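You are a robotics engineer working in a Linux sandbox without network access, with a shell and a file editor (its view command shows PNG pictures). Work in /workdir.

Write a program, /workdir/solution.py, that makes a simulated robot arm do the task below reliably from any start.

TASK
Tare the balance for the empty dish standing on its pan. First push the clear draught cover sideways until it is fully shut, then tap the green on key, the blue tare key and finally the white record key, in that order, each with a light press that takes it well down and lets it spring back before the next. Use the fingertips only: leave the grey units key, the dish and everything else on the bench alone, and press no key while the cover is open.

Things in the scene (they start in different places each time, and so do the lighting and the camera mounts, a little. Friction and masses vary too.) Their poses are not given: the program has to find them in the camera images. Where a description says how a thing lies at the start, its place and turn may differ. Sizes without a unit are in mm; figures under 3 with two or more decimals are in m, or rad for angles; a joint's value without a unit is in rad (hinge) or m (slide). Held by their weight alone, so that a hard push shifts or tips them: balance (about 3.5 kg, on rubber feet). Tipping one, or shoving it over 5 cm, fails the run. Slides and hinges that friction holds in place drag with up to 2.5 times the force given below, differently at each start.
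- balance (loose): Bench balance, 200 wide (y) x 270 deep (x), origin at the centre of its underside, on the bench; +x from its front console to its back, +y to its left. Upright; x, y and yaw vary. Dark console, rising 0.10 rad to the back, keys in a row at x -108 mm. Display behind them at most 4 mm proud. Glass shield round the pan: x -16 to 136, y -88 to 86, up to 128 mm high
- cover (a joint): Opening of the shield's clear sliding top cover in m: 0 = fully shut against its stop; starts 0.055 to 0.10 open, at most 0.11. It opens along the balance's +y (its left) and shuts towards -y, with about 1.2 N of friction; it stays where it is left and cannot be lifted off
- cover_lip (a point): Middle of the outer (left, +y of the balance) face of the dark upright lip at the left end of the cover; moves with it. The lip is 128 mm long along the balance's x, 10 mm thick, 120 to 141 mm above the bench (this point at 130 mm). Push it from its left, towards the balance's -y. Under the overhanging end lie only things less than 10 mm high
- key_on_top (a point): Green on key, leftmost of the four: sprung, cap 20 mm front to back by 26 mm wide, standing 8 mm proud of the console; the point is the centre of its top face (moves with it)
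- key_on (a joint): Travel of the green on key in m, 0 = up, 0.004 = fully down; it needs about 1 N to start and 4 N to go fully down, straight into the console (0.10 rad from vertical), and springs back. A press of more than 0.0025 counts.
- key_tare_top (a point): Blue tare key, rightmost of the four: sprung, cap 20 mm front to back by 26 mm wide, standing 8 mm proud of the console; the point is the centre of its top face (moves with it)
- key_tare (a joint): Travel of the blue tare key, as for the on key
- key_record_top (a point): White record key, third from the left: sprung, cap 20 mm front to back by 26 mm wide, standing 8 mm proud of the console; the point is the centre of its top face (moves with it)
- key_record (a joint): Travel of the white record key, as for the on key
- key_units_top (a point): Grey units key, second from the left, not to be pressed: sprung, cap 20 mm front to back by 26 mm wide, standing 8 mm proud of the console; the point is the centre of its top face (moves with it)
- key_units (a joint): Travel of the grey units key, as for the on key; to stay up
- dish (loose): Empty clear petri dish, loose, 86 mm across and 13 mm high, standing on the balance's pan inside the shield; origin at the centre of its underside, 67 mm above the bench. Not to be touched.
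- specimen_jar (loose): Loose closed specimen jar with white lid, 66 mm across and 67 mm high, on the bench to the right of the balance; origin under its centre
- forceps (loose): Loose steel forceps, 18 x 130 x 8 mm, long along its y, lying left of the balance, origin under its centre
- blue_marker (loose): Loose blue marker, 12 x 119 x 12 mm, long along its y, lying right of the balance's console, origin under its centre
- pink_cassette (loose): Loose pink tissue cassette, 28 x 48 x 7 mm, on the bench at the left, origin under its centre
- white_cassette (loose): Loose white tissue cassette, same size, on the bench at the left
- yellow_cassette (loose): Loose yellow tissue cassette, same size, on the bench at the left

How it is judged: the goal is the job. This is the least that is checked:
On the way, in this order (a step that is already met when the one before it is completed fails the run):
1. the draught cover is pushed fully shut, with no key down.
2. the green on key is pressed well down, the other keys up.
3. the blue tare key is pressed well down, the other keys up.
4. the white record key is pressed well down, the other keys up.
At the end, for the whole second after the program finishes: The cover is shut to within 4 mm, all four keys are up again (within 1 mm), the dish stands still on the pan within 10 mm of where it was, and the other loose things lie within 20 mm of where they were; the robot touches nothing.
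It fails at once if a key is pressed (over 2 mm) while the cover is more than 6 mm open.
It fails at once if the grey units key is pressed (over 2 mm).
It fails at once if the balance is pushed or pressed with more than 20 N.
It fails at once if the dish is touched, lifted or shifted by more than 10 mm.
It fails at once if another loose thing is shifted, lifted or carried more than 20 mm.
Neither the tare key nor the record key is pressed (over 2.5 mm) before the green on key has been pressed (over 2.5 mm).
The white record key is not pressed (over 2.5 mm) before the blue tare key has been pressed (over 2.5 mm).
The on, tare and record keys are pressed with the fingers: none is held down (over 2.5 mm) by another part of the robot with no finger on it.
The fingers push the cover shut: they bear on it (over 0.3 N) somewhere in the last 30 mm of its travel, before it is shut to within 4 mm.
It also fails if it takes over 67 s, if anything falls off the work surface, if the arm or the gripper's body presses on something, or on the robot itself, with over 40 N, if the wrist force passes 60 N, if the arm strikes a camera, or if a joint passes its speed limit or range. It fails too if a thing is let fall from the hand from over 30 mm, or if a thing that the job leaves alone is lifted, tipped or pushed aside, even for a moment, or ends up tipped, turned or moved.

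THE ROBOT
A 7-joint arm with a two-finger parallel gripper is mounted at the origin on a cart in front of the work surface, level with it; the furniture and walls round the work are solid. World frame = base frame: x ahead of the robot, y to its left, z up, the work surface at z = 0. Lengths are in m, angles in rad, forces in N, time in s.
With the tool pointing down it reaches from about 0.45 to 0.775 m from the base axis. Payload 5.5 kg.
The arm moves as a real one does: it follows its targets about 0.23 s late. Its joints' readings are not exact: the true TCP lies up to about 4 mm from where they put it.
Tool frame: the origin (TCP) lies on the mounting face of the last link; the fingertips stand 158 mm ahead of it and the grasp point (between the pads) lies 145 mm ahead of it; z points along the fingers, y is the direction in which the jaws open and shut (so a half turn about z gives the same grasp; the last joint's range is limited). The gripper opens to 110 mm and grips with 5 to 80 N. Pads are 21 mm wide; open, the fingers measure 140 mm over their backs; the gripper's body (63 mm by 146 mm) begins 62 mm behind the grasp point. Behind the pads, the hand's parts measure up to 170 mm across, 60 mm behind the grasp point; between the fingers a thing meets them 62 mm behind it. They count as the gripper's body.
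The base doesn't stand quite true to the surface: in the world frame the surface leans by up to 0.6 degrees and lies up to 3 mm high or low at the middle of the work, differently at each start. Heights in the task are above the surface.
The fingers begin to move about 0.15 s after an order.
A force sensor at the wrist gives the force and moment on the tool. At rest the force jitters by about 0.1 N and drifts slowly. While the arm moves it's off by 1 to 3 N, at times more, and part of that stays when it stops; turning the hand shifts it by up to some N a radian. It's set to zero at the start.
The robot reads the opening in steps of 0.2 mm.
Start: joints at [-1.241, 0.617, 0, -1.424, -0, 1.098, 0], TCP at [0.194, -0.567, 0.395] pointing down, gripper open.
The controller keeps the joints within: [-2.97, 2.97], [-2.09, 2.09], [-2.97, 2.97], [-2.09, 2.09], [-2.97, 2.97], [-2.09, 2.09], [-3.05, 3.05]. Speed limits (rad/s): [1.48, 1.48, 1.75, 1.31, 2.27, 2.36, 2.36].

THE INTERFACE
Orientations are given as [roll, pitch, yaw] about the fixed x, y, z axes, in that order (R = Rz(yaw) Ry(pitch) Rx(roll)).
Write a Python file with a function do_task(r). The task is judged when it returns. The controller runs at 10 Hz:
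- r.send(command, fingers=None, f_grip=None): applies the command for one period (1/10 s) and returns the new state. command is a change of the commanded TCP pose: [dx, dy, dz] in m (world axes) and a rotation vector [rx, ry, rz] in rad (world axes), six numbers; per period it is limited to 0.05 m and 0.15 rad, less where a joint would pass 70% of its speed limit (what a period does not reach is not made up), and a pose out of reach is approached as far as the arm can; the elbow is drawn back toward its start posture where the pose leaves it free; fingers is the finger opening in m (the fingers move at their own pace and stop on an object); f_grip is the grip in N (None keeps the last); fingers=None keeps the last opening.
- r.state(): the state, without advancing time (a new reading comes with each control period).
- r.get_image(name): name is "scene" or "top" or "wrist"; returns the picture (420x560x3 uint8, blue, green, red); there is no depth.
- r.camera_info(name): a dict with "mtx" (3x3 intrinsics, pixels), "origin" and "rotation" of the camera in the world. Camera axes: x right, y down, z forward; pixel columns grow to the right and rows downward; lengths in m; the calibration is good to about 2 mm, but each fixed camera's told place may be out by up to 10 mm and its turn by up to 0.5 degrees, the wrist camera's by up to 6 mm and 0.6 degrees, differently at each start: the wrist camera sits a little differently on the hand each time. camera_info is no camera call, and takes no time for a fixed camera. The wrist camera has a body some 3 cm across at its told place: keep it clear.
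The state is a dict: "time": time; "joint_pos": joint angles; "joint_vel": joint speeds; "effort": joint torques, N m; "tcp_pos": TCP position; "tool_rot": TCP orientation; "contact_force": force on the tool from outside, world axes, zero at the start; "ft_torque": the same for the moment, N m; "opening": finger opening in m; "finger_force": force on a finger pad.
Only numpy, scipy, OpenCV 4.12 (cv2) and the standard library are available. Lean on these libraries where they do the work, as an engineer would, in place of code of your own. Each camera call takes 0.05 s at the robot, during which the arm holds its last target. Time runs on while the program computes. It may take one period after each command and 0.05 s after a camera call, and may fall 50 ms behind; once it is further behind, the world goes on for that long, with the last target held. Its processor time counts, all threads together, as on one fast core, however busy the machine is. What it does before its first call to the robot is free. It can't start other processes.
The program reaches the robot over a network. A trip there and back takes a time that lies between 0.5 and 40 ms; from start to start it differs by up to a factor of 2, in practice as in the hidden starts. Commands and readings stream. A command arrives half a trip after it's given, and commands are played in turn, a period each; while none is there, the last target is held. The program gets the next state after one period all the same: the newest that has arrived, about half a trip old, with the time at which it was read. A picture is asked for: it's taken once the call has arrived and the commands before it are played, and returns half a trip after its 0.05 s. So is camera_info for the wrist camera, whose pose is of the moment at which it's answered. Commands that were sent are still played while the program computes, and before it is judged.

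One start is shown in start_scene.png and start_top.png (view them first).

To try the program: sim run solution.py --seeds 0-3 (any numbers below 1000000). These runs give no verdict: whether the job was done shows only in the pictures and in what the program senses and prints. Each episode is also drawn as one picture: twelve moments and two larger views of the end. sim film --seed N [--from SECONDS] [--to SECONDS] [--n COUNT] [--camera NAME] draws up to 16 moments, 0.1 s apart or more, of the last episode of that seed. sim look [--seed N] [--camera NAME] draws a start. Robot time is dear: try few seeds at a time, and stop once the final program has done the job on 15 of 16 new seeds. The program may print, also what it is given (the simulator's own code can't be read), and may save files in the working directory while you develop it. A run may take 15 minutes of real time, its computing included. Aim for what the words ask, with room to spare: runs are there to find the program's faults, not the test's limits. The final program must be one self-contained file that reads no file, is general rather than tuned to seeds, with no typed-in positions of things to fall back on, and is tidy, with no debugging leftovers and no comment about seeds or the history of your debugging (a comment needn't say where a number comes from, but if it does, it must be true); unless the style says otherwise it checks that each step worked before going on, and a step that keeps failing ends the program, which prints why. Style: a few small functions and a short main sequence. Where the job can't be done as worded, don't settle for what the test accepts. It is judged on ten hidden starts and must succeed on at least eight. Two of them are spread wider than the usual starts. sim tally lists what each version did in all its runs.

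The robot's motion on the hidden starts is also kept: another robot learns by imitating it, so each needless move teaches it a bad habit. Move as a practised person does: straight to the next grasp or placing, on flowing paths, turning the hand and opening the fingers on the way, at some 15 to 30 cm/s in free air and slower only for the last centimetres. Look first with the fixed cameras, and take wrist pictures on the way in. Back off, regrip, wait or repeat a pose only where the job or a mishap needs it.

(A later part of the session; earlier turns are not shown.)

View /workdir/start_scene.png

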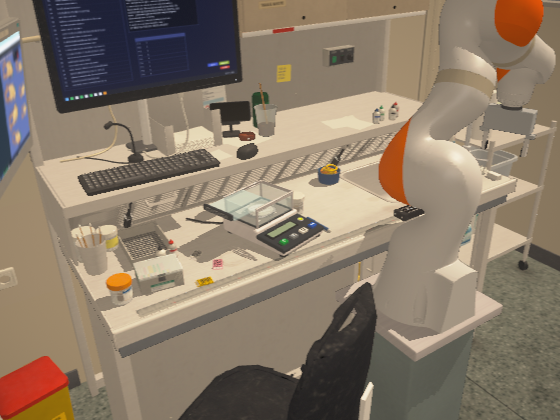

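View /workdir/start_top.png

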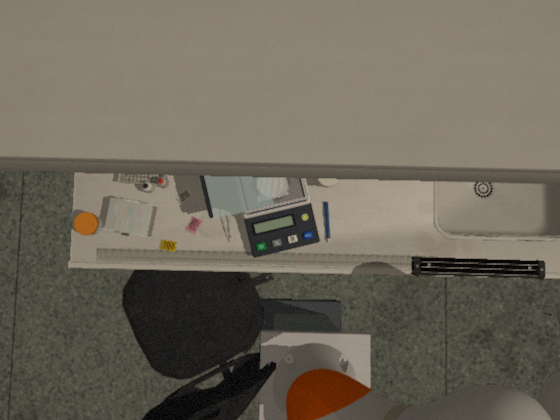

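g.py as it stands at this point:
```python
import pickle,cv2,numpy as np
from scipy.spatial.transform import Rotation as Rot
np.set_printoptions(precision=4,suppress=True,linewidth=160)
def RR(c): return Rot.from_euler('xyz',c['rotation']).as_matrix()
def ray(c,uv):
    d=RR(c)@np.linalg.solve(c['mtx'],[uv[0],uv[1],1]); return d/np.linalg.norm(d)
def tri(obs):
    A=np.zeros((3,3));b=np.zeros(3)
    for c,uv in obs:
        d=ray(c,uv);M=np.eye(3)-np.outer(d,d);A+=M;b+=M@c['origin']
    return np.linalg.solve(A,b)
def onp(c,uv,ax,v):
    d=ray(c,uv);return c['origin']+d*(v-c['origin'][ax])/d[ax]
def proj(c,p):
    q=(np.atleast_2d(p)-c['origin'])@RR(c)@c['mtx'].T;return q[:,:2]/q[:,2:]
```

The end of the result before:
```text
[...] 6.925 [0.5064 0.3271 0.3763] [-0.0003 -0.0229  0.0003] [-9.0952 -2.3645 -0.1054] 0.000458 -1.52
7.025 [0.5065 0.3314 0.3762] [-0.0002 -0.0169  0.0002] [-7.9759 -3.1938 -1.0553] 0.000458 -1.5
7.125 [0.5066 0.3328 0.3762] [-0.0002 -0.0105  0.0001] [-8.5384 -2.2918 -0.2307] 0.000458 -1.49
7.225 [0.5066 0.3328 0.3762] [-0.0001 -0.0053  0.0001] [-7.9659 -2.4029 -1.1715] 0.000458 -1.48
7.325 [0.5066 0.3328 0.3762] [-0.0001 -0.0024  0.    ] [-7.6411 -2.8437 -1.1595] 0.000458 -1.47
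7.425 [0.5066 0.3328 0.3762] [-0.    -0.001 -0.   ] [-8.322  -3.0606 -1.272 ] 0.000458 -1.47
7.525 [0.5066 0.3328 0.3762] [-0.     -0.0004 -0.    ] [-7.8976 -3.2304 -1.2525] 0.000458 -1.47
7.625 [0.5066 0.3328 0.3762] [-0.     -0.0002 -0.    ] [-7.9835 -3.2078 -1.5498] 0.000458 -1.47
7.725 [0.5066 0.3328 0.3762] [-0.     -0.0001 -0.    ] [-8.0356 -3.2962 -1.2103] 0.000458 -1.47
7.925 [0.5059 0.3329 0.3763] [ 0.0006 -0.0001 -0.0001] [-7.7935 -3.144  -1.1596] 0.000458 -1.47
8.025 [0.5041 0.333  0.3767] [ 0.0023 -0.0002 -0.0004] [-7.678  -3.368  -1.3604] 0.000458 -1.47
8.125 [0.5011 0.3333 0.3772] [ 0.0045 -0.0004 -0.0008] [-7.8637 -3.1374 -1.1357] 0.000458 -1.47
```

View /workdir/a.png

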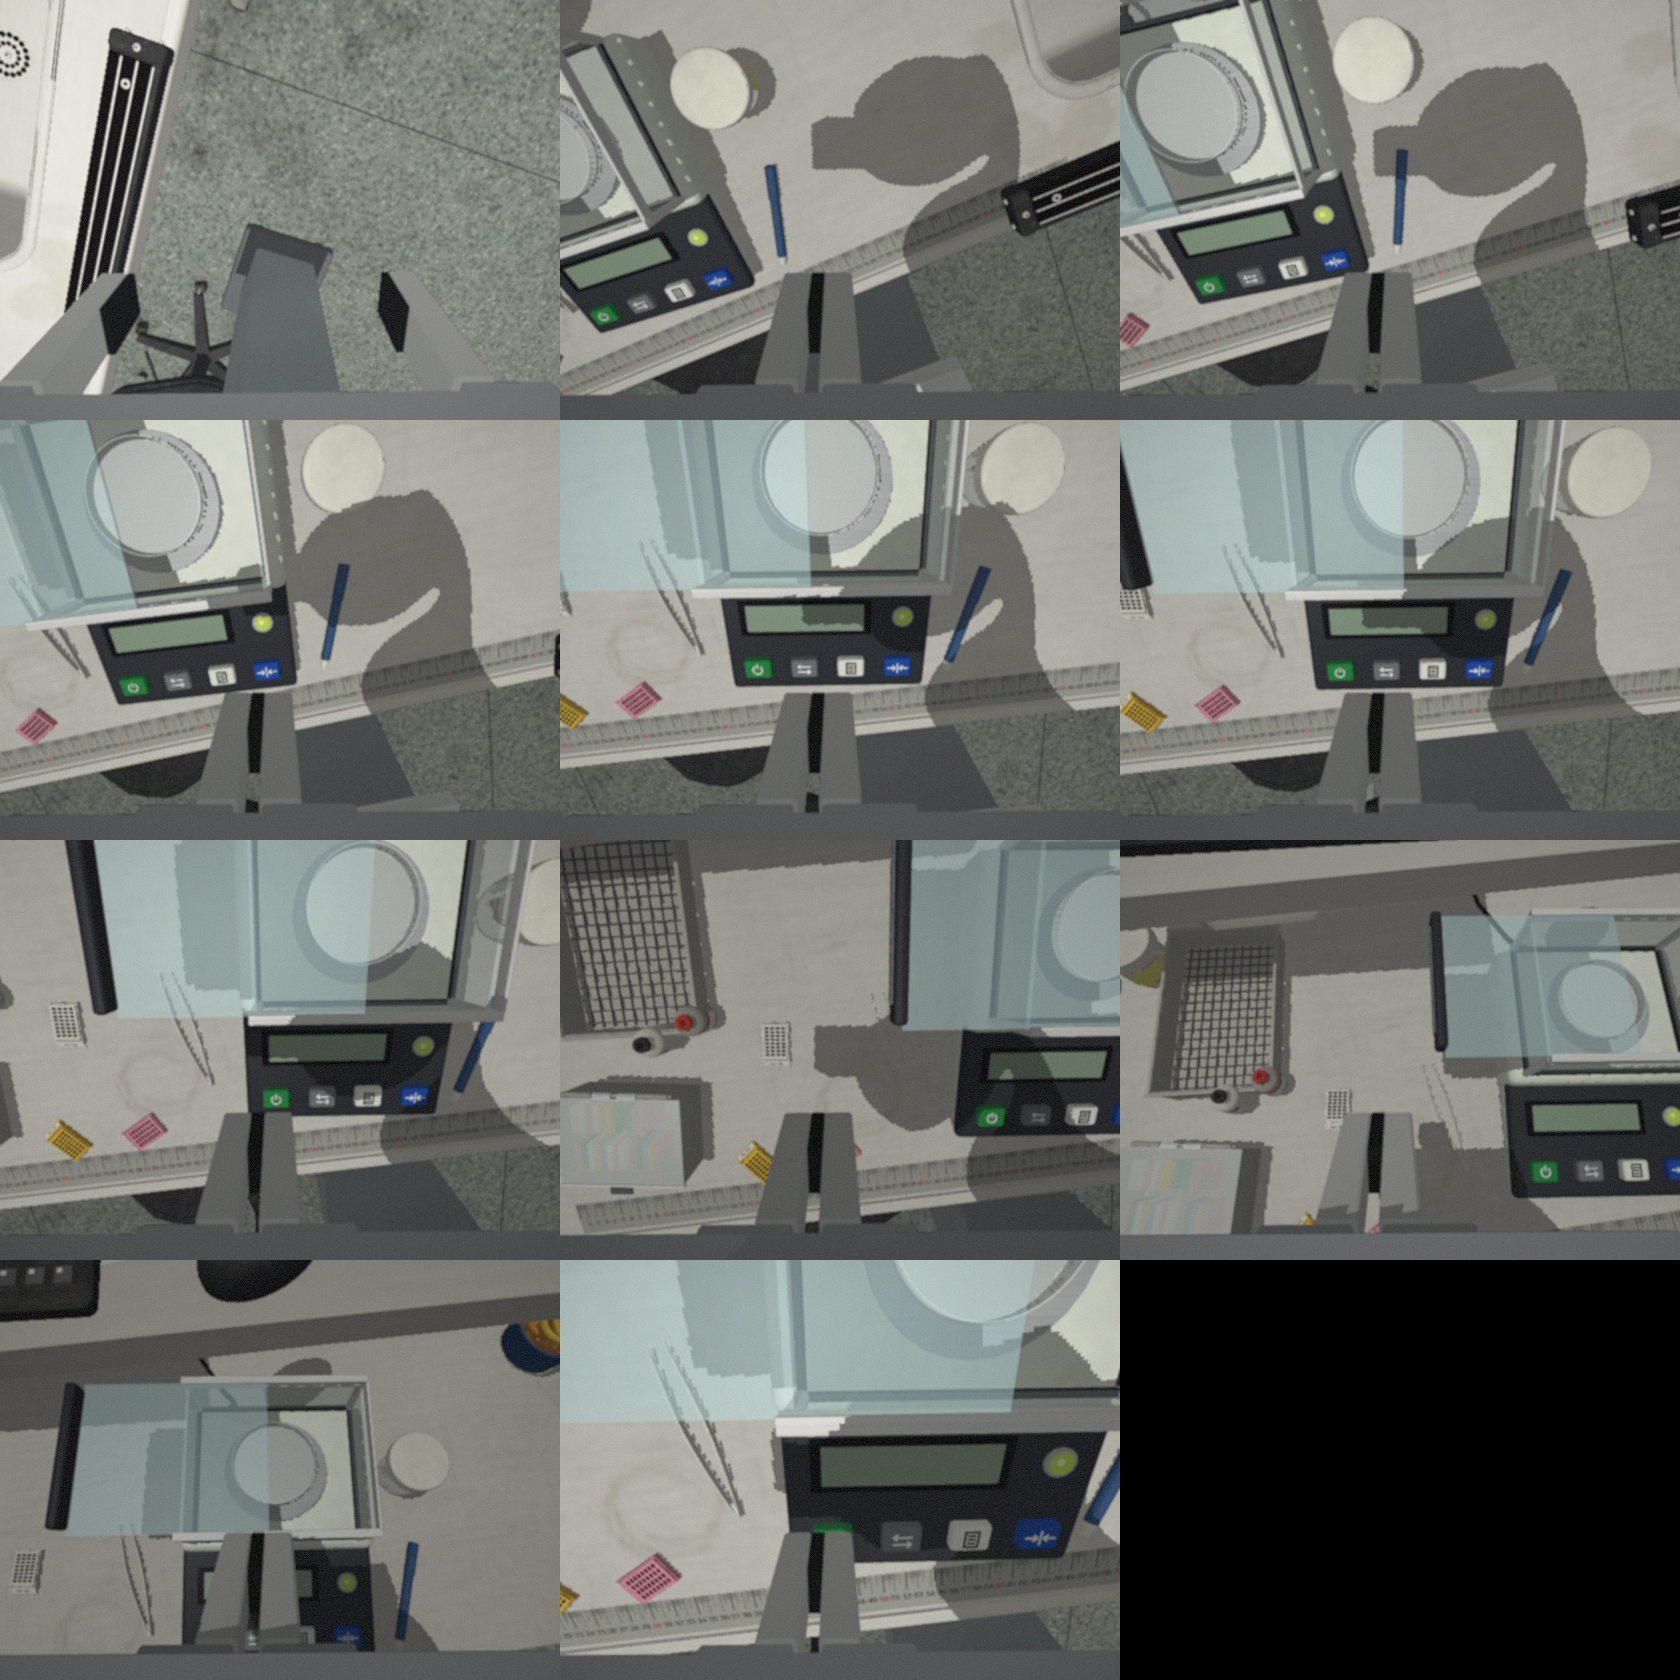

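```bash
cd /workdir; cat > m1.py <<'E'
from g import *
log,pics=pickle.load(open('d/ex1.pkl','rb'))
D={p[0]:p for p in pics}
def blobs(im):
    h=cv2.cvtColor(im,cv2.COLOR_BGR2HSV);o={}
    for n,lo,hi in(('g',(55,130,30),(85,255,255)),('b',(105,170,50),(125,255,255))):
        cs,_=cv2.findContours(cv2.inRange(h,lo,hi),0,1);cs=[cv2.minAreaRect(c) for c in cs if cv2.contourArea(c)>100];cs=[c for c in cs if max(c[1])<2*min(c[1])]
        o[n]=cs
    return o
B={k:blobs(D[k][1]) for k in D}
for k in B: print(k,B[k])
G=tri([(D[k][2],B[k]['g'][0][0]) for k in 'abc']);Bl=tri([(D[k][2],B[k]['b'][0][0]) for k in 'ae']);print(G,Bl,np.linalg.norm(G-Bl))
for k in 'abc': print(onp(D[k][2],B[k]['g'][0][0],2,.035))
for k in 'ae': print(onp(D[k][2],B[k]['b'][0][0],2,.035))
cv2.imwrite('a.png',np.vstack([np.hstack([cv2.resize(D[k][1],None,fx=1.7,fy=1.7,interpolation=2) for k in ks]) for ks in('ab','cd')]))
cv2.imwrite('b.png',np.hstack([cv2.resize(D['a'][1][220:400,180:360],None,fx=5,fy=5,interpolation=2),cv2.resize(D['e'][1][220:400,180:360],None,fx=5,fy=5,interpolation=2)]))
E
python3 m1.py
```

View /workdir/a.png

View /workdir/b.png

```text
start {'g': [], 'b': []}
mv28 {'g': [((45.5, 313.5), (19.126619338989258, 29.1541690826416), 68.19859313964844)], 'b': [((158.07546997070312, 278.2641906738281), (18.406312942504883, 27.472108840942383), 74.05460357666016)]}
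mv31 {'g': [((90.70808410644531, 284.3525695800781), (19.159208297729492, 30.33540916442871), 81.25383758544922)], 'b': [((215.32691955566406, 259.1346130371094), (18.8271484375, 26.083446502685547), 78.69007110595703)]}
mv34 {'g': [((134.48170471191406, 264.83538818359375), (19.65681266784668, 28.8226318359375), 83.6598129272461)], 'b': [((266.1600036621094, 249.61997985839844), (19.374725341796875, 25.597265243530273), 81.8698959350586)]}
a {'g': [((198.1703643798828, 247.5553436279297), (20.554370880126953, 27.80494499206543), 86.18592071533203)], 'b': [((336.0, 245.0), (20.0, 26.0), 90.0)]}
mv6 {'g': [((220.5, 250.0), (20.0, 27.0), 90.0)], 'b': [((358.0, 247.5), (26.0, 21.0), 0.0)]}
mv10 {'g': [((276.0, 257.0), (20.0, 26.0), 90.0)], 'b': [((413.5, 255.5), (21.0, 29.0), 90.0)]}
b {'g': [((429.5, 275.5), (21.0, 29.0), 90.0)], 'b': []}
c {'g': [((423.0, 331.0), (20.0, 28.0), 90.0)], 'b': [((550.5, 328.5), (21.0, 17.0), 90.0)]}
d {'g': [], 'b': [((346.33538818359375, 372.5182800292969), (15.23955249786377, 26.17227554321289), 83.6598129272461)]}
e {'g': [], 'b': [((476.5, 273.0), (30.0, 47.0), 90.0)]}
[0.4427 0.177  0.0442] [0.4274 0.0384 0.0439] 0.1393801945475638
[0.4366 0.1797 0.035 ]
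[0.4395 0.1727 0.035 ]
[0.4423 0.1745 0.035 ]
[0.4225 0.0375 0.035 ]
[0.422  0.0331 0.035 ]
```

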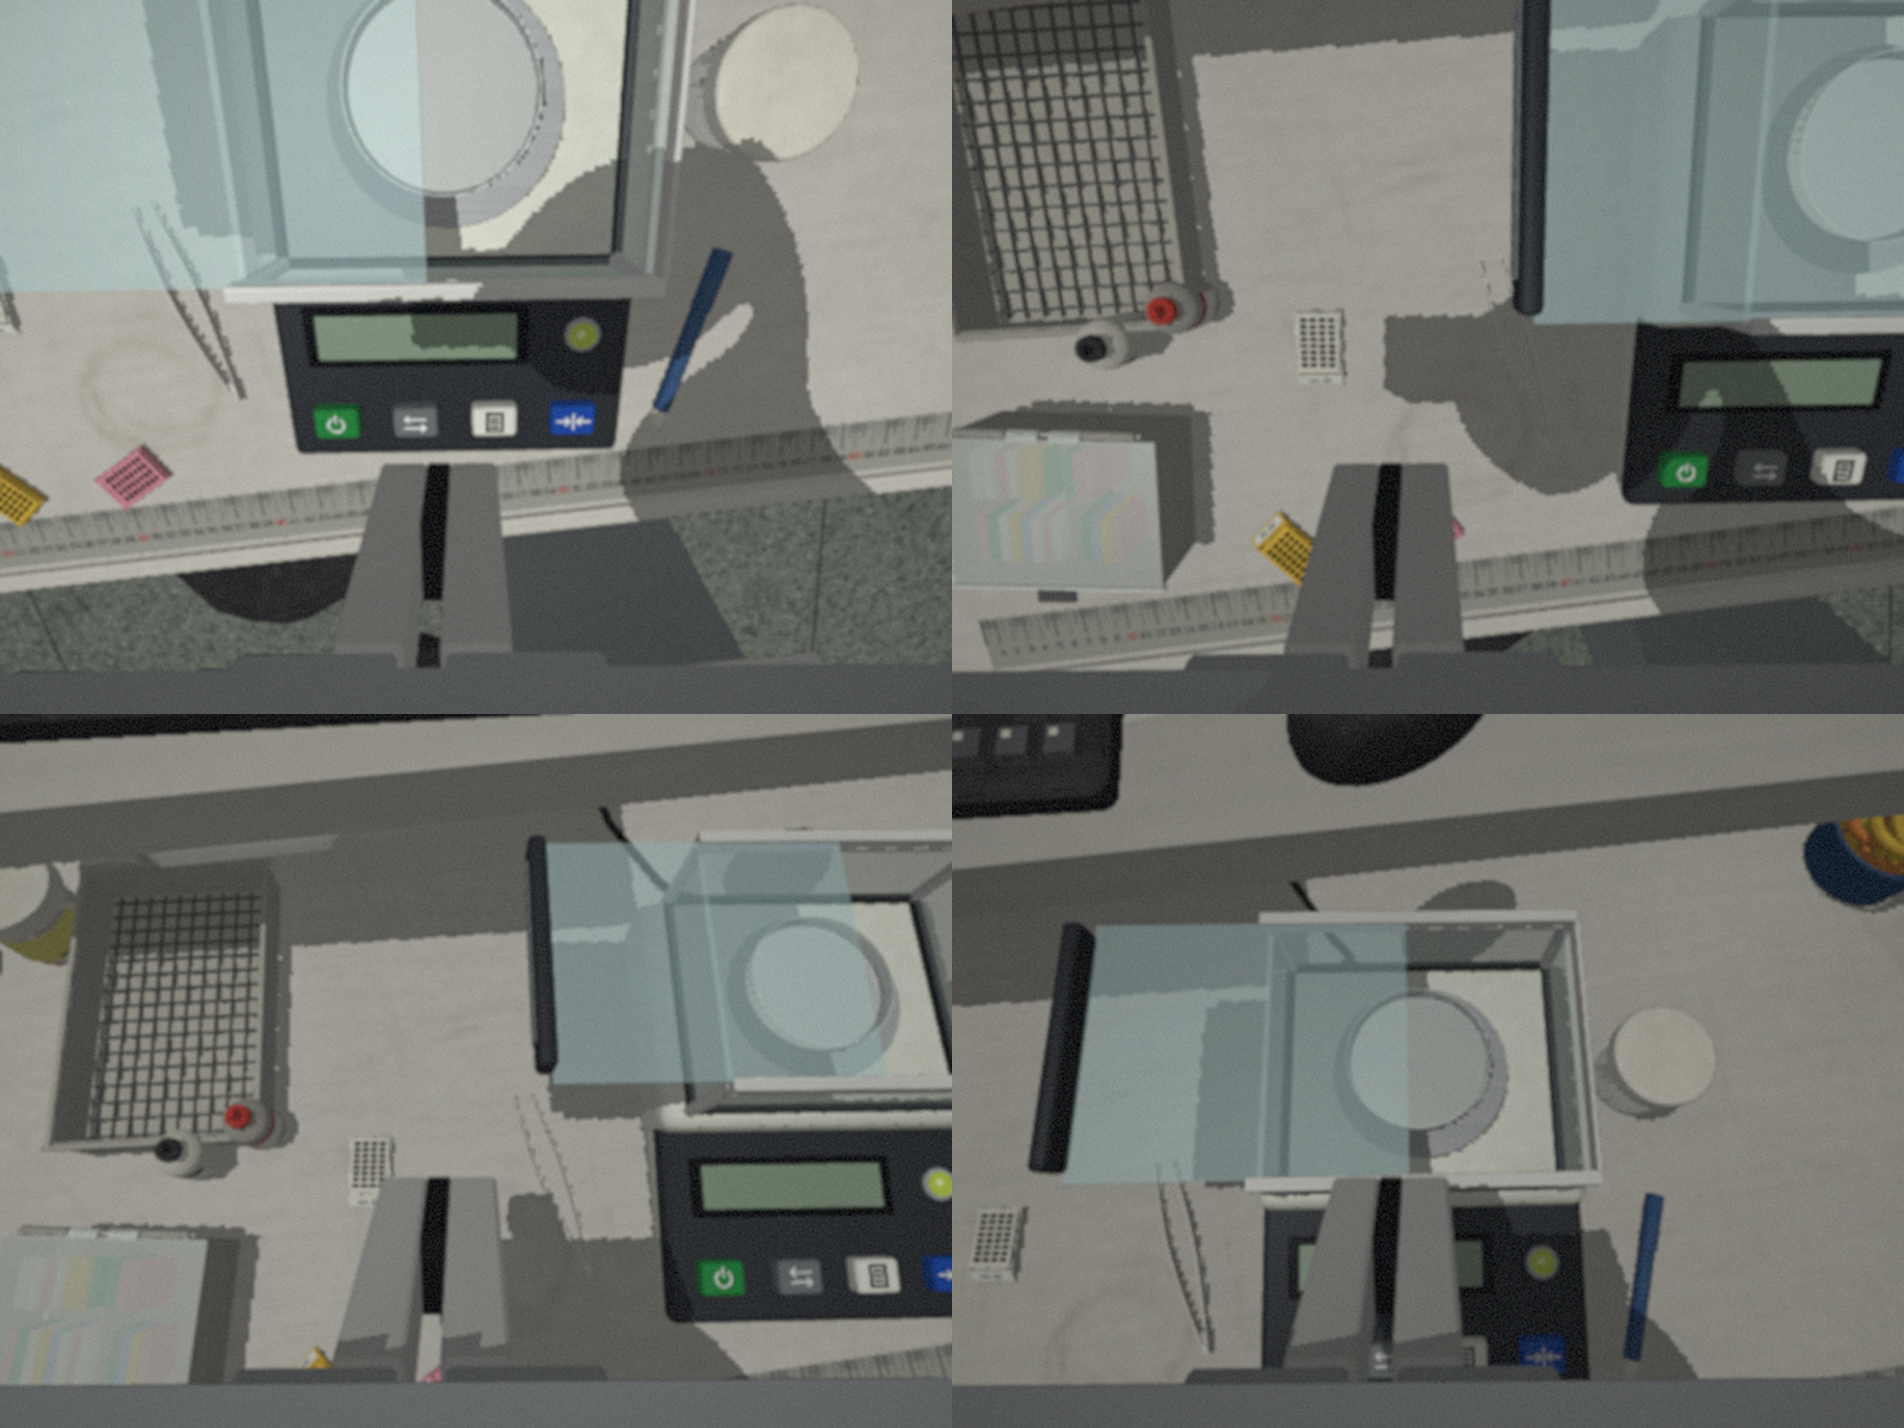

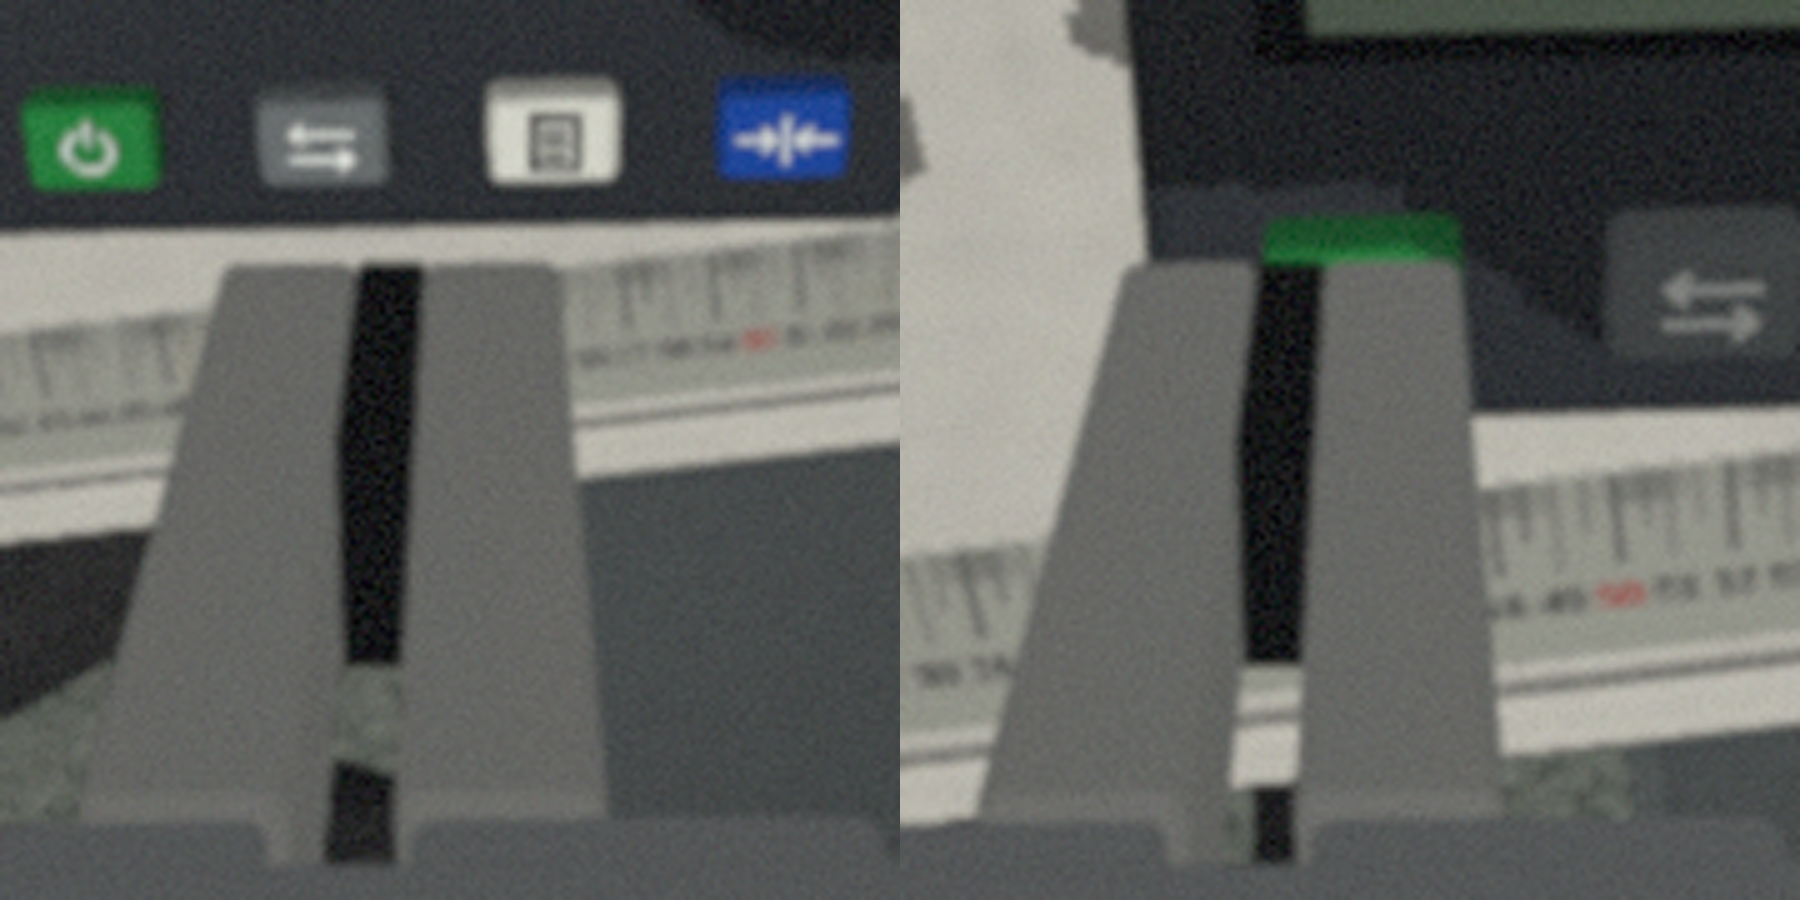

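```bash
cd /workdir; cat > m2.py <<'E'
from g import *
log,pics=pickle.load(open('d/ex1.pkl','rb'))
D={p[0]:p for p in pics}
def o(k,x,y): return (D[k][2],((x%952+.5)/1.7-.5,(y%714+.5)/1.7-.5))
K={'on':tri([o('a',336,424),o('b',1686,472),o('c',723,1278)]),'un':tri([o('a',415,423),o('b',1764,470),o('c',801,1277)]),'rec':tri([o('a',495,422),o('b',1843,468),o('c',878,1276)]),'tare':tri([o('a',573,421),o('d',1542,1356)])}
for k in K: print(k,K[k])
yv=K['on']-K['tare'];yaw=np.arctan2(-yv[0],yv[1]);Rb=Rot.from_euler('z',yaw).as_matrix();O=(K['on']+K['tare'])/2*[1,1,0]+Rb@[.108,0,0]
print(yaw,O)
f=lambda p:Rb.T@(p-O)
for k in K: print(k,f(K[k]))
print('cover front left',f(tri([o('b',1534,323),o('c',553,1084),o('d',1063,1184)])))
print('cover back right',f(tri([o('c',838,843),o('d',1406,925)])))
print('lip front top',f(tri([o('b',1527,314),o('c',546,1072),o('d',1040,1170)])))
print('rail front left',f(tri([o('a',226,302),o('c',735,1090),o('d',1245,1190)])))
print('rail front right',f(tri([o('a',665,295),o('d',1601,1183)])))
print('rail back left',f(tri([o('c',699,834),o('d',1260,913)])))
d=pickle.load(open('d/p0.pkl','rb'));S=d['scene'][1]
g=lambda x,y:((x+.5)/3-.5,(y+.5)/3-.5)
print('kbd corner',tri([(S,g(645,484)),o('d',1116,800)]))
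for z in(.18,.2,.22):print(z,onp(*o('d',1400,826),2,z),onp(*o('c',400,783),2,z),onp(S,g(680,500),2,z))
# timing
T=np.array([l[0]['time'] for l in log]);P=np.array([l[0]['tcp_pos'] for l in log])
for s,Pc,R in log[-35:]: print('%.3f'%s['time'],s['tcp_pos'],s['contact_force'],s['joint_pos'][3].round(3))
E
python3 m2.py
```

```text
on [0.4425 0.1768 0.0484]
un [0.4375 0.1309 0.0474]
rec [0.4323 0.0843 0.0459]
tare [0.4273 0.0394 0.05  ]
-0.11066750893314195 [0.5422 0.0961 0.    ]
on [-0.108   0.0691  0.0484]
un [-0.1079  0.023   0.0474]
rec [-0.1079 -0.0239  0.0459]
tare [-0.108  -0.0691  0.05  ]
cover front left [-0.0093  0.1752  0.1285]
cover back right [0.1298 0.0076 0.125 ]
lip front top [-0.0045  0.18    0.139 ]
rail front left [-0.0144  0.0863  0.1308]
rail front right [-0.0138 -0.0881  0.1304]
rail back left [0.1346 0.0876 0.1291]
kbd corner [0.6923 0.2027 0.2104]
0.18 [0.6931 0.0881 0.18  ] [0.695 0.33  0.18 ] [0.6868 0.1621 0.18  ]
0.2 [0.6781 0.0891 0.2   ] [0.6772 0.3291 0.2   ] [0.6443 0.1836 0.2   ]
0.22 [0.6631 0.0901 0.22  ] [0.6595 0.3282 0.22  ] [0.6017 0.205  0.22  ]
12.825 [0.4345 0.1222 0.3897] [-6.4364 -3.1962 -3.9777] -2.092
12.925 [0.4347 0.1217 0.3897] [-6.4798 -3.4078 -3.9978] -2.092
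13.025 [0.4348 0.1215 0.3897] [-6.4683 -3.5242 -3.9119] -2.092
13.125 [0.4348 0.1214 0.3898] [-6.4326 -3.2936 -3.8642] -2.092
13.325 [0.4348 0.1213 0.3898] [-6.4917 -3.402  -3.9743] -2.092
13.425 [0.4347 0.1214 0.3895] [-6.4817 -3.0495 -3.4562] -2.092
13.525 [0.4347 0.1215 0.3888] [-7.0657 -3.147  -3.9106] -2.092
13.625 [0.435  0.1222 0.3877] [-7.1088 -3.5466 -4.0492] -2.089
13.725 [0.4356 0.1232 0.3861] [-7.4192 -3.3493 -3.6663] -2.085
13.825 [0.4366 0.1246 0.3837] [-7.5376 -3.6962 -3.5975] -2.079
13.925 [0.4379 0.1264 0.3806] [-7.3737 -4.2402 -3.1124] -2.071
14.025 [0.4394 0.1286 0.3768] [-7.8689 -3.8408 -3.1604] -2.061
14.125 [0.4413 0.1312 0.3724] [-7.1385 -3.0475 -2.8939] -2.049
14.225 [0.4434 0.1341 0.3673] [-6.9172 -2.8618 -3.1254] -2.036
14.325 [0.4458 0.1372 0.3615] [-7.2837 -2.984  -2.9543] -2.021
14.425 [0.4484 0.1406 0.3553] [-7.8833 -3.324  -3.0409] -2.005
14.525 [0.4512 0.1441 0.3485] [-7.2538 -2.9108 -1.723 ] -1.987
14.625 [0.4541 0.1477 0.3413] [-7.8818 -3.8242 -2.3406] -1.969
14.725 [0.4572 0.1514 0.3339] [-7.9262 -4.2524 -1.6089] -1.949
14.825 [0.4603 0.1551 0.3262] [-8.928  -2.8503 -1.4143] -1.929
14.925 [0.4634 0.1586 0.3185] [-7.9142 -4.1409 -2.2391] -1.909
15.025 [0.4664 0.1621 0.3108] [-8.5066 -3.7635 -1.8566] -1.889
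15.125 [0.4693 0.1654 0.3034] [-8.6921 -2.7906 -0.9651] -1.869
15.225 [0.4721 0.1684 0.2963] [-7.8722 -2.5969 -0.8031] -1.851
15.325 [0.4746 0.1712 0.2898] [-8.9683 -2.8773 -1.5142] -1.833
15.425 [0.4768 0.1736 0.2838] [-7.3423 -2.9798 -0.2897] -1.817
15.525 [0.4787 0.1757 0.2787] [-8.5293 -3.2939 -0.6673] -1.804
15.625 [0.4802 0.1774 0.2745] [-6.9512 -2.8702 -0.1666] -1.792
15.725 [0.4814 0.1787 0.2713] [-7.4248 -3.0021  0.0547] -1.784
15.825 [0.4821 0.1796 0.2691] [-8.1252 -2.9388 -0.3415] -1.778
15.925 [0.4826 0.18   0.2679] [-8.1453 -2.8371 -0.5366] -1.775
16.025 [0.4828 0.1803 0.2674] [-8.184  -3.2665  0.1665] -1.773
16.125 [0.4829 0.1804 0.2671] [-8.1195 -2.9837 -0.0978] -1.773
16.225 [0.4829 0.1804 0.267 ] [-8.2293 -3.0203  0.0283] -1.772
16.325 [0.4829 0.1804 0.267 ] [-8.4729 -3.0696  0.2819] -1.772
```

```bash
cd /workdir; cat > m3.py <<'E'
exec(open('m1.py').read().split('for k in B:')[0])
from scipy.interpolate import CubicSpline
T=np.array([l[0]['time'] for l in log]);P=CubicSpline(T,[l[0]['tcp_pos'] for l in log]);Rs=Rot.from_euler('xyz',[l[0]['tool_rot'] for l in log])
from scipy.spatial.transform import Slerp
Sl=Slerp(T,Rs)
s=D['a'][4];W=D['a'][2];R=Rot.from_euler('xyz',s['tool_rot']);t=R.inv().apply(W['origin']-s['tcp_pos']);Rc=R.inv()*Rot.from_euler('xyz',W['rotation'])
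print('ref',onp(W,B['a']['b'][0][0],2,.044))
for k in ('mv28','mv31','mv34','mv6','mv10'):
    s=D[k][4];n=D[k][5];print(k,s['time'],s['tcp_pos'],log[n-1][0]['time'],log[n-1][0]['tcp_pos'],P(s['time']))
    for dt in(-.075,-.05,-.025,0,.025):
        tt=s['time']+dt;c=dict(mtx=W['mtx'],origin=P(tt)+Sl(tt).apply(t),rotation=(Sl(tt)*Rc).as_euler('xyz'))
        print('  ',dt,onp(c,B[k]['b'][0][0],2,.044))
E
python3 m3.py
```

```text
ref [0.4269 0.0386 0.044 ]
mv28 2.9583 [ 0.4783 -0.1025  0.3917] 2.8917 [ 0.4743 -0.1194  0.3926] [ 0.4782 -0.1028  0.3917]
   -0.075 [0.4243 0.0347 0.044 ]
   -0.05 [0.4245 0.0404 0.044 ]
   -0.025 [0.4247 0.046  0.044 ]
   0 [0.4248 0.0514 0.044 ]
   0.025 [0.4248 0.0567 0.044 ]
mv31 3.325 [ 0.4913 -0.0295  0.3874] 3.2583 [ 0.4893 -0.0431  0.3883] [ 0.4912 -0.0297  0.3874]
   -0.075 [0.4249 0.035  0.044 ]
   -0.05 [0.4252 0.0395 0.044 ]
   -0.025 [0.4255 0.044  0.044 ]
   0 [0.4258 0.0484 0.044 ]
   0.025 [0.4261 0.0526 0.044 ]
mv34 3.6917 [0.4974 0.0296 0.3834] 3.625 [0.4966 0.0189 0.3841] [0.4974 0.0294 0.3834]
   -0.075 [0.4253 0.0357 0.044 ]
   -0.05 [0.4257 0.0393 0.044 ]
   -0.025 [0.4261 0.0428 0.044 ]
   0 [0.4264 0.0463 0.044 ]
   0.025 [0.4267 0.0496 0.044 ]
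mv6 5.6583 [0.501  0.1274 0.378 ] 5.5917 [0.5007 0.1204 0.378 ] [0.5009 0.1272 0.378 ]
   -0.075 [0.4269 0.036  0.044 ]
   -0.05 [0.4275 0.0384 0.044 ]
   -0.025 [0.4282 0.0409 0.044 ]
   0 [0.4289 0.0434 0.044 ]
   0.025 [0.4295 0.046  0.044 ]
mv10 6.125 [0.5029 0.1864 0.3778] 6.0583 [0.5026 0.1754 0.3778] [0.5029 0.1862 0.3777]
   -0.075 [0.4259 0.0344 0.044 ]
   -0.05 [0.427  0.0384 0.044 ]
   -0.025 [0.428  0.0424 0.044 ]
   0 [0.429  0.0463 0.044 ]
   0.025 [0.43   0.0503 0.044 ]
```

```bash
cd /workdir; cat > solution.py <<'E'
"""Tare the balance: push the draught cover shut, then tap the on, tare and record keys."""
import cv2
import numpy as np
from scipy.interpolate import CubicSpline
from scipy.ndimage import map_coordinates
from scipy.spatial.transform import Rotation as Rot

DT = 0.1
TIP = np.array([0, 0, 0.158])       # fingertips in the tool frame
FINGER_HALF = 0.015                 # half the width of the shut fingers
WRIST_TO_TIP = 0.284
MIN_WRIST_RADIUS = 0.43             # nearer the base the elbow runs into its limit
ACCEL = 0.5

# The balance, in its own frame.
KEY_X, KEY_Z = -0.108, 0.045
KEY_Y = {"on": 0.069, "tare": -0.069, "record": -0.023}
CONSOLE_SLOPE = 0.10
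KEY_UP = np.array([-np.sin(CONSOLE_SLOPE), 0, np.cos(CONSOLE_SLOPE)])
LIP_SHUT_Y = 0.095                  # outer face of the lip with the cover shut
PUSH_X, PUSH_Z = 0.03, 0.119        # fingertips on the front part of the lip, clear of the shelf

GREEN = (50, 110, 30), (88, 255, 255)
BLUE = (100, 130, 45), (128, 255, 255)


class Failure(Exception):
    pass


class Balance:
    def __init__(self, on, tare):
        left = on - tare
        self.rot = Rot.from_euler("z", np.arctan2(-left[0], left[1]))
        self.origin = (on + tare) / 2 - self.rot.apply([KEY_X, 0, KEY_Z])

    def world(self, p):
        return self.origin + self.rot.apply(p)

    def hand(self, tilt):
        return self.rot * Rot.from_euler("y", np.pi - tilt)
E
cat > ex2.py <<'E'
import numpy as np, cv2, pickle
from scipy.spatial.transform import Rotation as Rot, Slerp
from scipy.interpolate import CubicSpline
L=0.158
def do_task(r):
    log=[];pics=[]
    s=r.state(); R=Rot.from_euler('xyz',s['tool_rot']); P=s['tcp_pos'].copy()
    Rb=Rot.from_euler('z',-.1107);O=np.array([.5422,.0961,0]);W=lambda *p:O+Rb.apply(p)
    def pic(tag): pics.append((tag,r.get_image('wrist'),r.camera_info('wrist'),r.get_image('scene')))
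    def step(p,Rn):
        nonlocal P,R
        t=p-Rn.apply([0,0,L]); s=r.send(np.r_[t-P,(Rn*R.inv()).as_rotvec()],fingers=0.0); P,R=t,Rn; log.append((s,p));return s
    def go(pts,Rn,T,hold=0):
        p0=P+R.apply([0,0,L]); pts=np.vstack([p0]+pts); u=np.r_[0,np.cumsum(np.linalg.norm(np.diff(pts,axis=0),axis=1))];c=CubicSpline(u/u[-1],pts)
        sl=Slerp([0,1],Rot.concatenate([R,Rn]));n=int(T*10)
        for i in range(1,n+1):
            a=.5-.5*np.cos(np.pi*i/n); step(c(a),sl(a))
        for i in range(hold): step(pts[-1],Rn)
    def feel(d,v,F,mx):
        f0=r.state()['contact_force'];p=P+R.apply([0,0,L]);print('feel')
        for i in range(int(mx/v*10)):
            p=p+d*v*.1;s=step(p,R);f=-(s['contact_force']-f0)@d
            tip=s['tcp_pos']+Rot.from_euler('xyz',s['tool_rot']).apply([0,0,L])
            print('%.2f cmd %s act %s f %.2f'%(s['time'],(Rb.inv().apply(p-O)*1e3).round(1),(Rb.inv().apply(tip-O)*1e3).round(1),f))
            if f>F:break
        for i in range(4):
            s=step(p,R);f=-(s['contact_force']-f0)@d
            tip=s['tcp_pos']+Rot.from_euler('xyz',s['tool_rot']).apply([0,0,L])
            print('  hold act %s f %.2f'%((Rb.inv().apply(tip-O)*1e3).round(1),f))
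    ori=lambda t: Rb*Rot.from_euler('y',np.pi-t)
    go([[.43,-.25,.24],W(-.06,.03,.22),W(.02,.225,.18)],ori(.3),5)
    go([W(.03,.225,.119)],ori(.3),1,4);pic('a')
    print(r.state()['contact_force'])
    go([W(.03,.127,.119)],ori(.3),1.5,3)
    for s,p in log[-22:]: print((Rb.inv().apply(p-O)*1e3).round(1),Rb.inv().apply(s['contact_force']).round(2))
    feel(Rb.apply([0,-1,0]),.008,5,.035);pic('b')
    go([W(.02,.13,.125)],ori(.3),.6)
    go([W(-.05,.12,.12),W(-.11,.069,.06)],ori(0),1.8,3);pic('c')
    feel(Rb.apply([.1,0,-.995]),.008,5,.03);pic('d')
    go([W(-.11,.069,.07)],ori(0),.8,3);pic('e')
    pickle.dump((log,pics),open('/workdir/d/ex2.pkl','wb'))
E
sim run ex2.py --seeds 0; python3 -c "
from g import *
log,pics=pickle.load(open('d/ex2.pkl','rb'))
cv2.imwrite('a.png',np.vstack([np.hstack([p[1] for p in pics[:4]]),np.hstack([cv2.resize(p[3][80:290,130:410],None,fx=2,fy=2,interpolation=2) for p in pics[:4]])]))"
```

View /workdir/a.png

```text
seed 0: ran (19.85 s)
  peaks (forces smoothed over 0.04 s; joint_speed as a share of its limit): {'wrist_N': 49.42, 'joint_speed': 0.45}
  printed:
    [-7.81462055 -3.20585162 -2.02419615]
    [ 30. 225. 119.] [-7.04 -3.68 -2.83]
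    [ 30. 225. 119.] [-7.35 -4.35 -2.49]
    [ 30. 225. 119.] [-7.52 -4.52 -2.26]
    [ 30. 225. 119.] [-7.24 -4.2  -2.13]
    [ 30.  223.9 119. ] [-7.19 -4.05 -2.  ]
    [ 30.  220.8 119. ] [-7.37 -3.69 -2.06]
    [ 30.  215.6 119. ] [-7.28 -3.69 -2.  ]
    [ 30.  208.8 119. ] [-7.55 -3.38 -1.94]
    [ 30.  200.5 119. ] [-7.37 -3.89 -1.89]
    [ 30.  191.1 119. ] [-7.6  -3.18 -1.05]
    [ 30.  181.1 119. ] [-7.09 -3.18 -2.94]
    [ 30.  170.9 119. ] [-6.69 -1.15 -3.24]
    [ 30.  160.9 119. ] [-8.72 -0.05 -4.56]
    [ 30.  151.5 119. ] [-8.05 -0.17 -5.29]
    [ 30.  143.2 119. ] [-8.58 -1.4  -5.25]
    [ 30.  136.4 119. ] [-8.71 -0.79 -5.05]
    [ 30.  131.2 119. ] [-7.82 -1.14 -4.53]
    [ 30.  128.1 119. ] [-8.22 -1.22 -4.45]
    [ 30. 127. 119.] [-7.88 -1.45 -5.1 ]
    [ 30. 127. 119.] [-7.58 -1.84 -4.9 ]
    [ 30. 127. 119.] [-6.87 -1.62 -4.49]
    [ 30. 127. 119.] [-7.23 -1.76 -4.25]
    feel
    8.44 cmd [ 30.  126.2 119. ] act [ 29.9 127.5 118.9] f 0.28
    8.54 cmd [ 30.  125.4 119. ] act [ 29.9 127.1 118.9] f 0.45
    8.64 cmd [ 30.  124.6 119. ] act [ 29.9 126.5 118.9] f -0.06
    8.74 cmd [ 30.  123.8 119. ] act [ 29.9 125.8 118.9] f 0.28
    8.84 cmd [ 30. 123. 119.] act [ 29.9 125.1 118.9] f 0.44
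    8.94 cmd [ 30.  122.2 119. ] act [ 29.9 124.3 118.9] f 0.19
    9.04 cmd [ 30.  121.4 119. ] act [ 29.9 123.5 118.9] f 0.19
    9.14 cmd [ 30.  120.6 119. ] act [ 29.9 122.7 118.9] f 0.39
    9.24 cmd [ 30.  119.8 119. ] act [ 29.9 121.9 118.9] f 0.36
    9.34 cmd [ 30. 119. 119.] act [ 29.9 121.1 118.9] f 0.50
    9.44 cmd [ 30.  118.2 119. ] act [ 29.9 120.3 118.9] f 0.49
    9.54 cmd [ 30.  117.4 119. ] act [ 29.9 119.5 118.9] f 0.32
    9.64 cmd [ 30.  116.6 119. ] act [ 29.9 118.7 118.9] f -0.02
    9.74 cmd [ 30.  115.8 119. ] act [ 29.9 117.9 118.9] f 0.15
    9.84 cmd [ 30. 115. 119.] act [ 29.9 117.1 118.9] f 0.17
    9.94 cmd [ 30.  114.2 119. ] act [ 29.9 116.3 118.9] f 0.42
    10.04 cmd [ 30.  113.4 119. ] act [ 29.9 115.5 118.9] f 0.41
    10.14 cmd [ 30.  112.6 119. ] act [ 29.9 114.7 118.9] f 0.68
    10.24 cmd [ 30.  111.8 119. ] act [ 29.9 113.9 118.9] f 0.49
    10.34 cmd [ 30. 111. 119.] act [ 29.9 113.1 118.9] f 0.18
    10.44 cmd [ 30.  110.2 119. ] act [ 29.9 112.3 118.9] f 0.76
    10.54 cmd [ 30.  109.4 119. ] act [ 29.9 111.5 118.9] f 0.39
    10.64 cmd [ 30.  108.6 119. ] act [ 29.9 110.7 118.9] f -0.07
    10.74 cmd [ 30.  107.8 119. ] act [ 29.9 109.9 118.9] f 0.12
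    10.84 cmd [ 30. 107. 119.] act [ 29.9 109.1 118.9] f 0.28
    10.94 cmd [ 30.  106.2 119. ] act [ 29.9 108.3 118.9] f 3.83
    11.04 cmd [ 30.  105.4 119. ] act [ 29.9 108.1 119. ] f 10.39
      hold act [ 29.9 107.5 119. ] f 8.86
      hold act [ 29.9 106.9 119. ] f 9.13
      hold act [ 29.9 106.6 119. ] f 9.14
      hold act [ 29.9 106.5 119. ] f 9.01
    feel
    14.54 cmd [-109.9   69.    59.2] act [-110.    69.1   60.1] f 0.29
    14.64 cmd [-109.8   69.    58.4] act [-110.    69.1   59.8] f 0.13
    14.74 cmd [-109.8   69.    57.6] act [-109.9   69.    59.3] f -0.04
    14.84 cmd [-109.7   69.    56.8] act [-109.9   69.    58.6] f 0.06
    14.94 cmd [-109.6   69.    56. ] act [-109.8   69.    57.9] f 0.21
    15.04 cmd [-109.5   69.    55.2] act [-109.7   69.    57.1] f 0.14
    15.14 cmd [-109.4   69.    54.4] act [-109.6   69.    56.3] f 0.26
    15.24 cmd [-109.4   69.    53.6] act [-109.5   69.    55.5] f 0.21
    15.34 cmd [-109.3   69.    52.8] act [-109.5   69.    54.7] f 0.11
    15.44 cmd [-109.2   69.    52. ] act [-109.4   69.    53.9] f 0.29
    15.54 cmd [-109.1   69.    51.2] act [-109.3   69.    53.1] f 0.25
    15.64 cmd [-109.    69.    50.4] act [-109.2   69.    52.4] f 0.16
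    15.74 cmd [-109.    69.    49.7] act [-109.2   69.    51.6] f 0.29
    15.84 cmd [-108.9   69.    48.9] act [-109.1   69.    50.7] f 0.07
    15.94 cmd [-108.8   69.    48.1] act [-109.   69.   50.] f 0.09
    16.04 cmd [-108.7   69.    47.3] act [-108.9   69.    49.2] f 0.34
    16.14 cmd [-108.6   69.    46.5] act [-108.8   69.    48.4] f 0.26
    16.24 cmd [-108.6   69.    45.7] act [-108.8   69.    47.6] f 1.71
    16.34 cmd [-108.5   69.    44.9] act [-108.7   69.    46.8] f 2.20
    16.44 cmd [-108.4   69.    44.1] act [-108.6   69.    46. ] f 2.72
    16.54 cmd [-108.3   69.    43.3] act [-108.5   69.    45.2] f 3.14
    16.64 cmd [-108.2   69.    42.5] act [-108.4   69.    44.4] f 3.90
    16.74 cmd [-108.2   69.    41.7] act [-108.3   69.1   43.7] f 13.83
      hold act [-108.3   69.1   43.1] f 29.16
      hold act [-108.2   69.1   42.8] f 39.89
      hold act [-108.2   69.1   42.5] f 45.55
      hold act [-108.1   69.1   42.5] f 47.78
seed 0 drawn, picture: /workdir/pics/film_8_0.png
1 run
```

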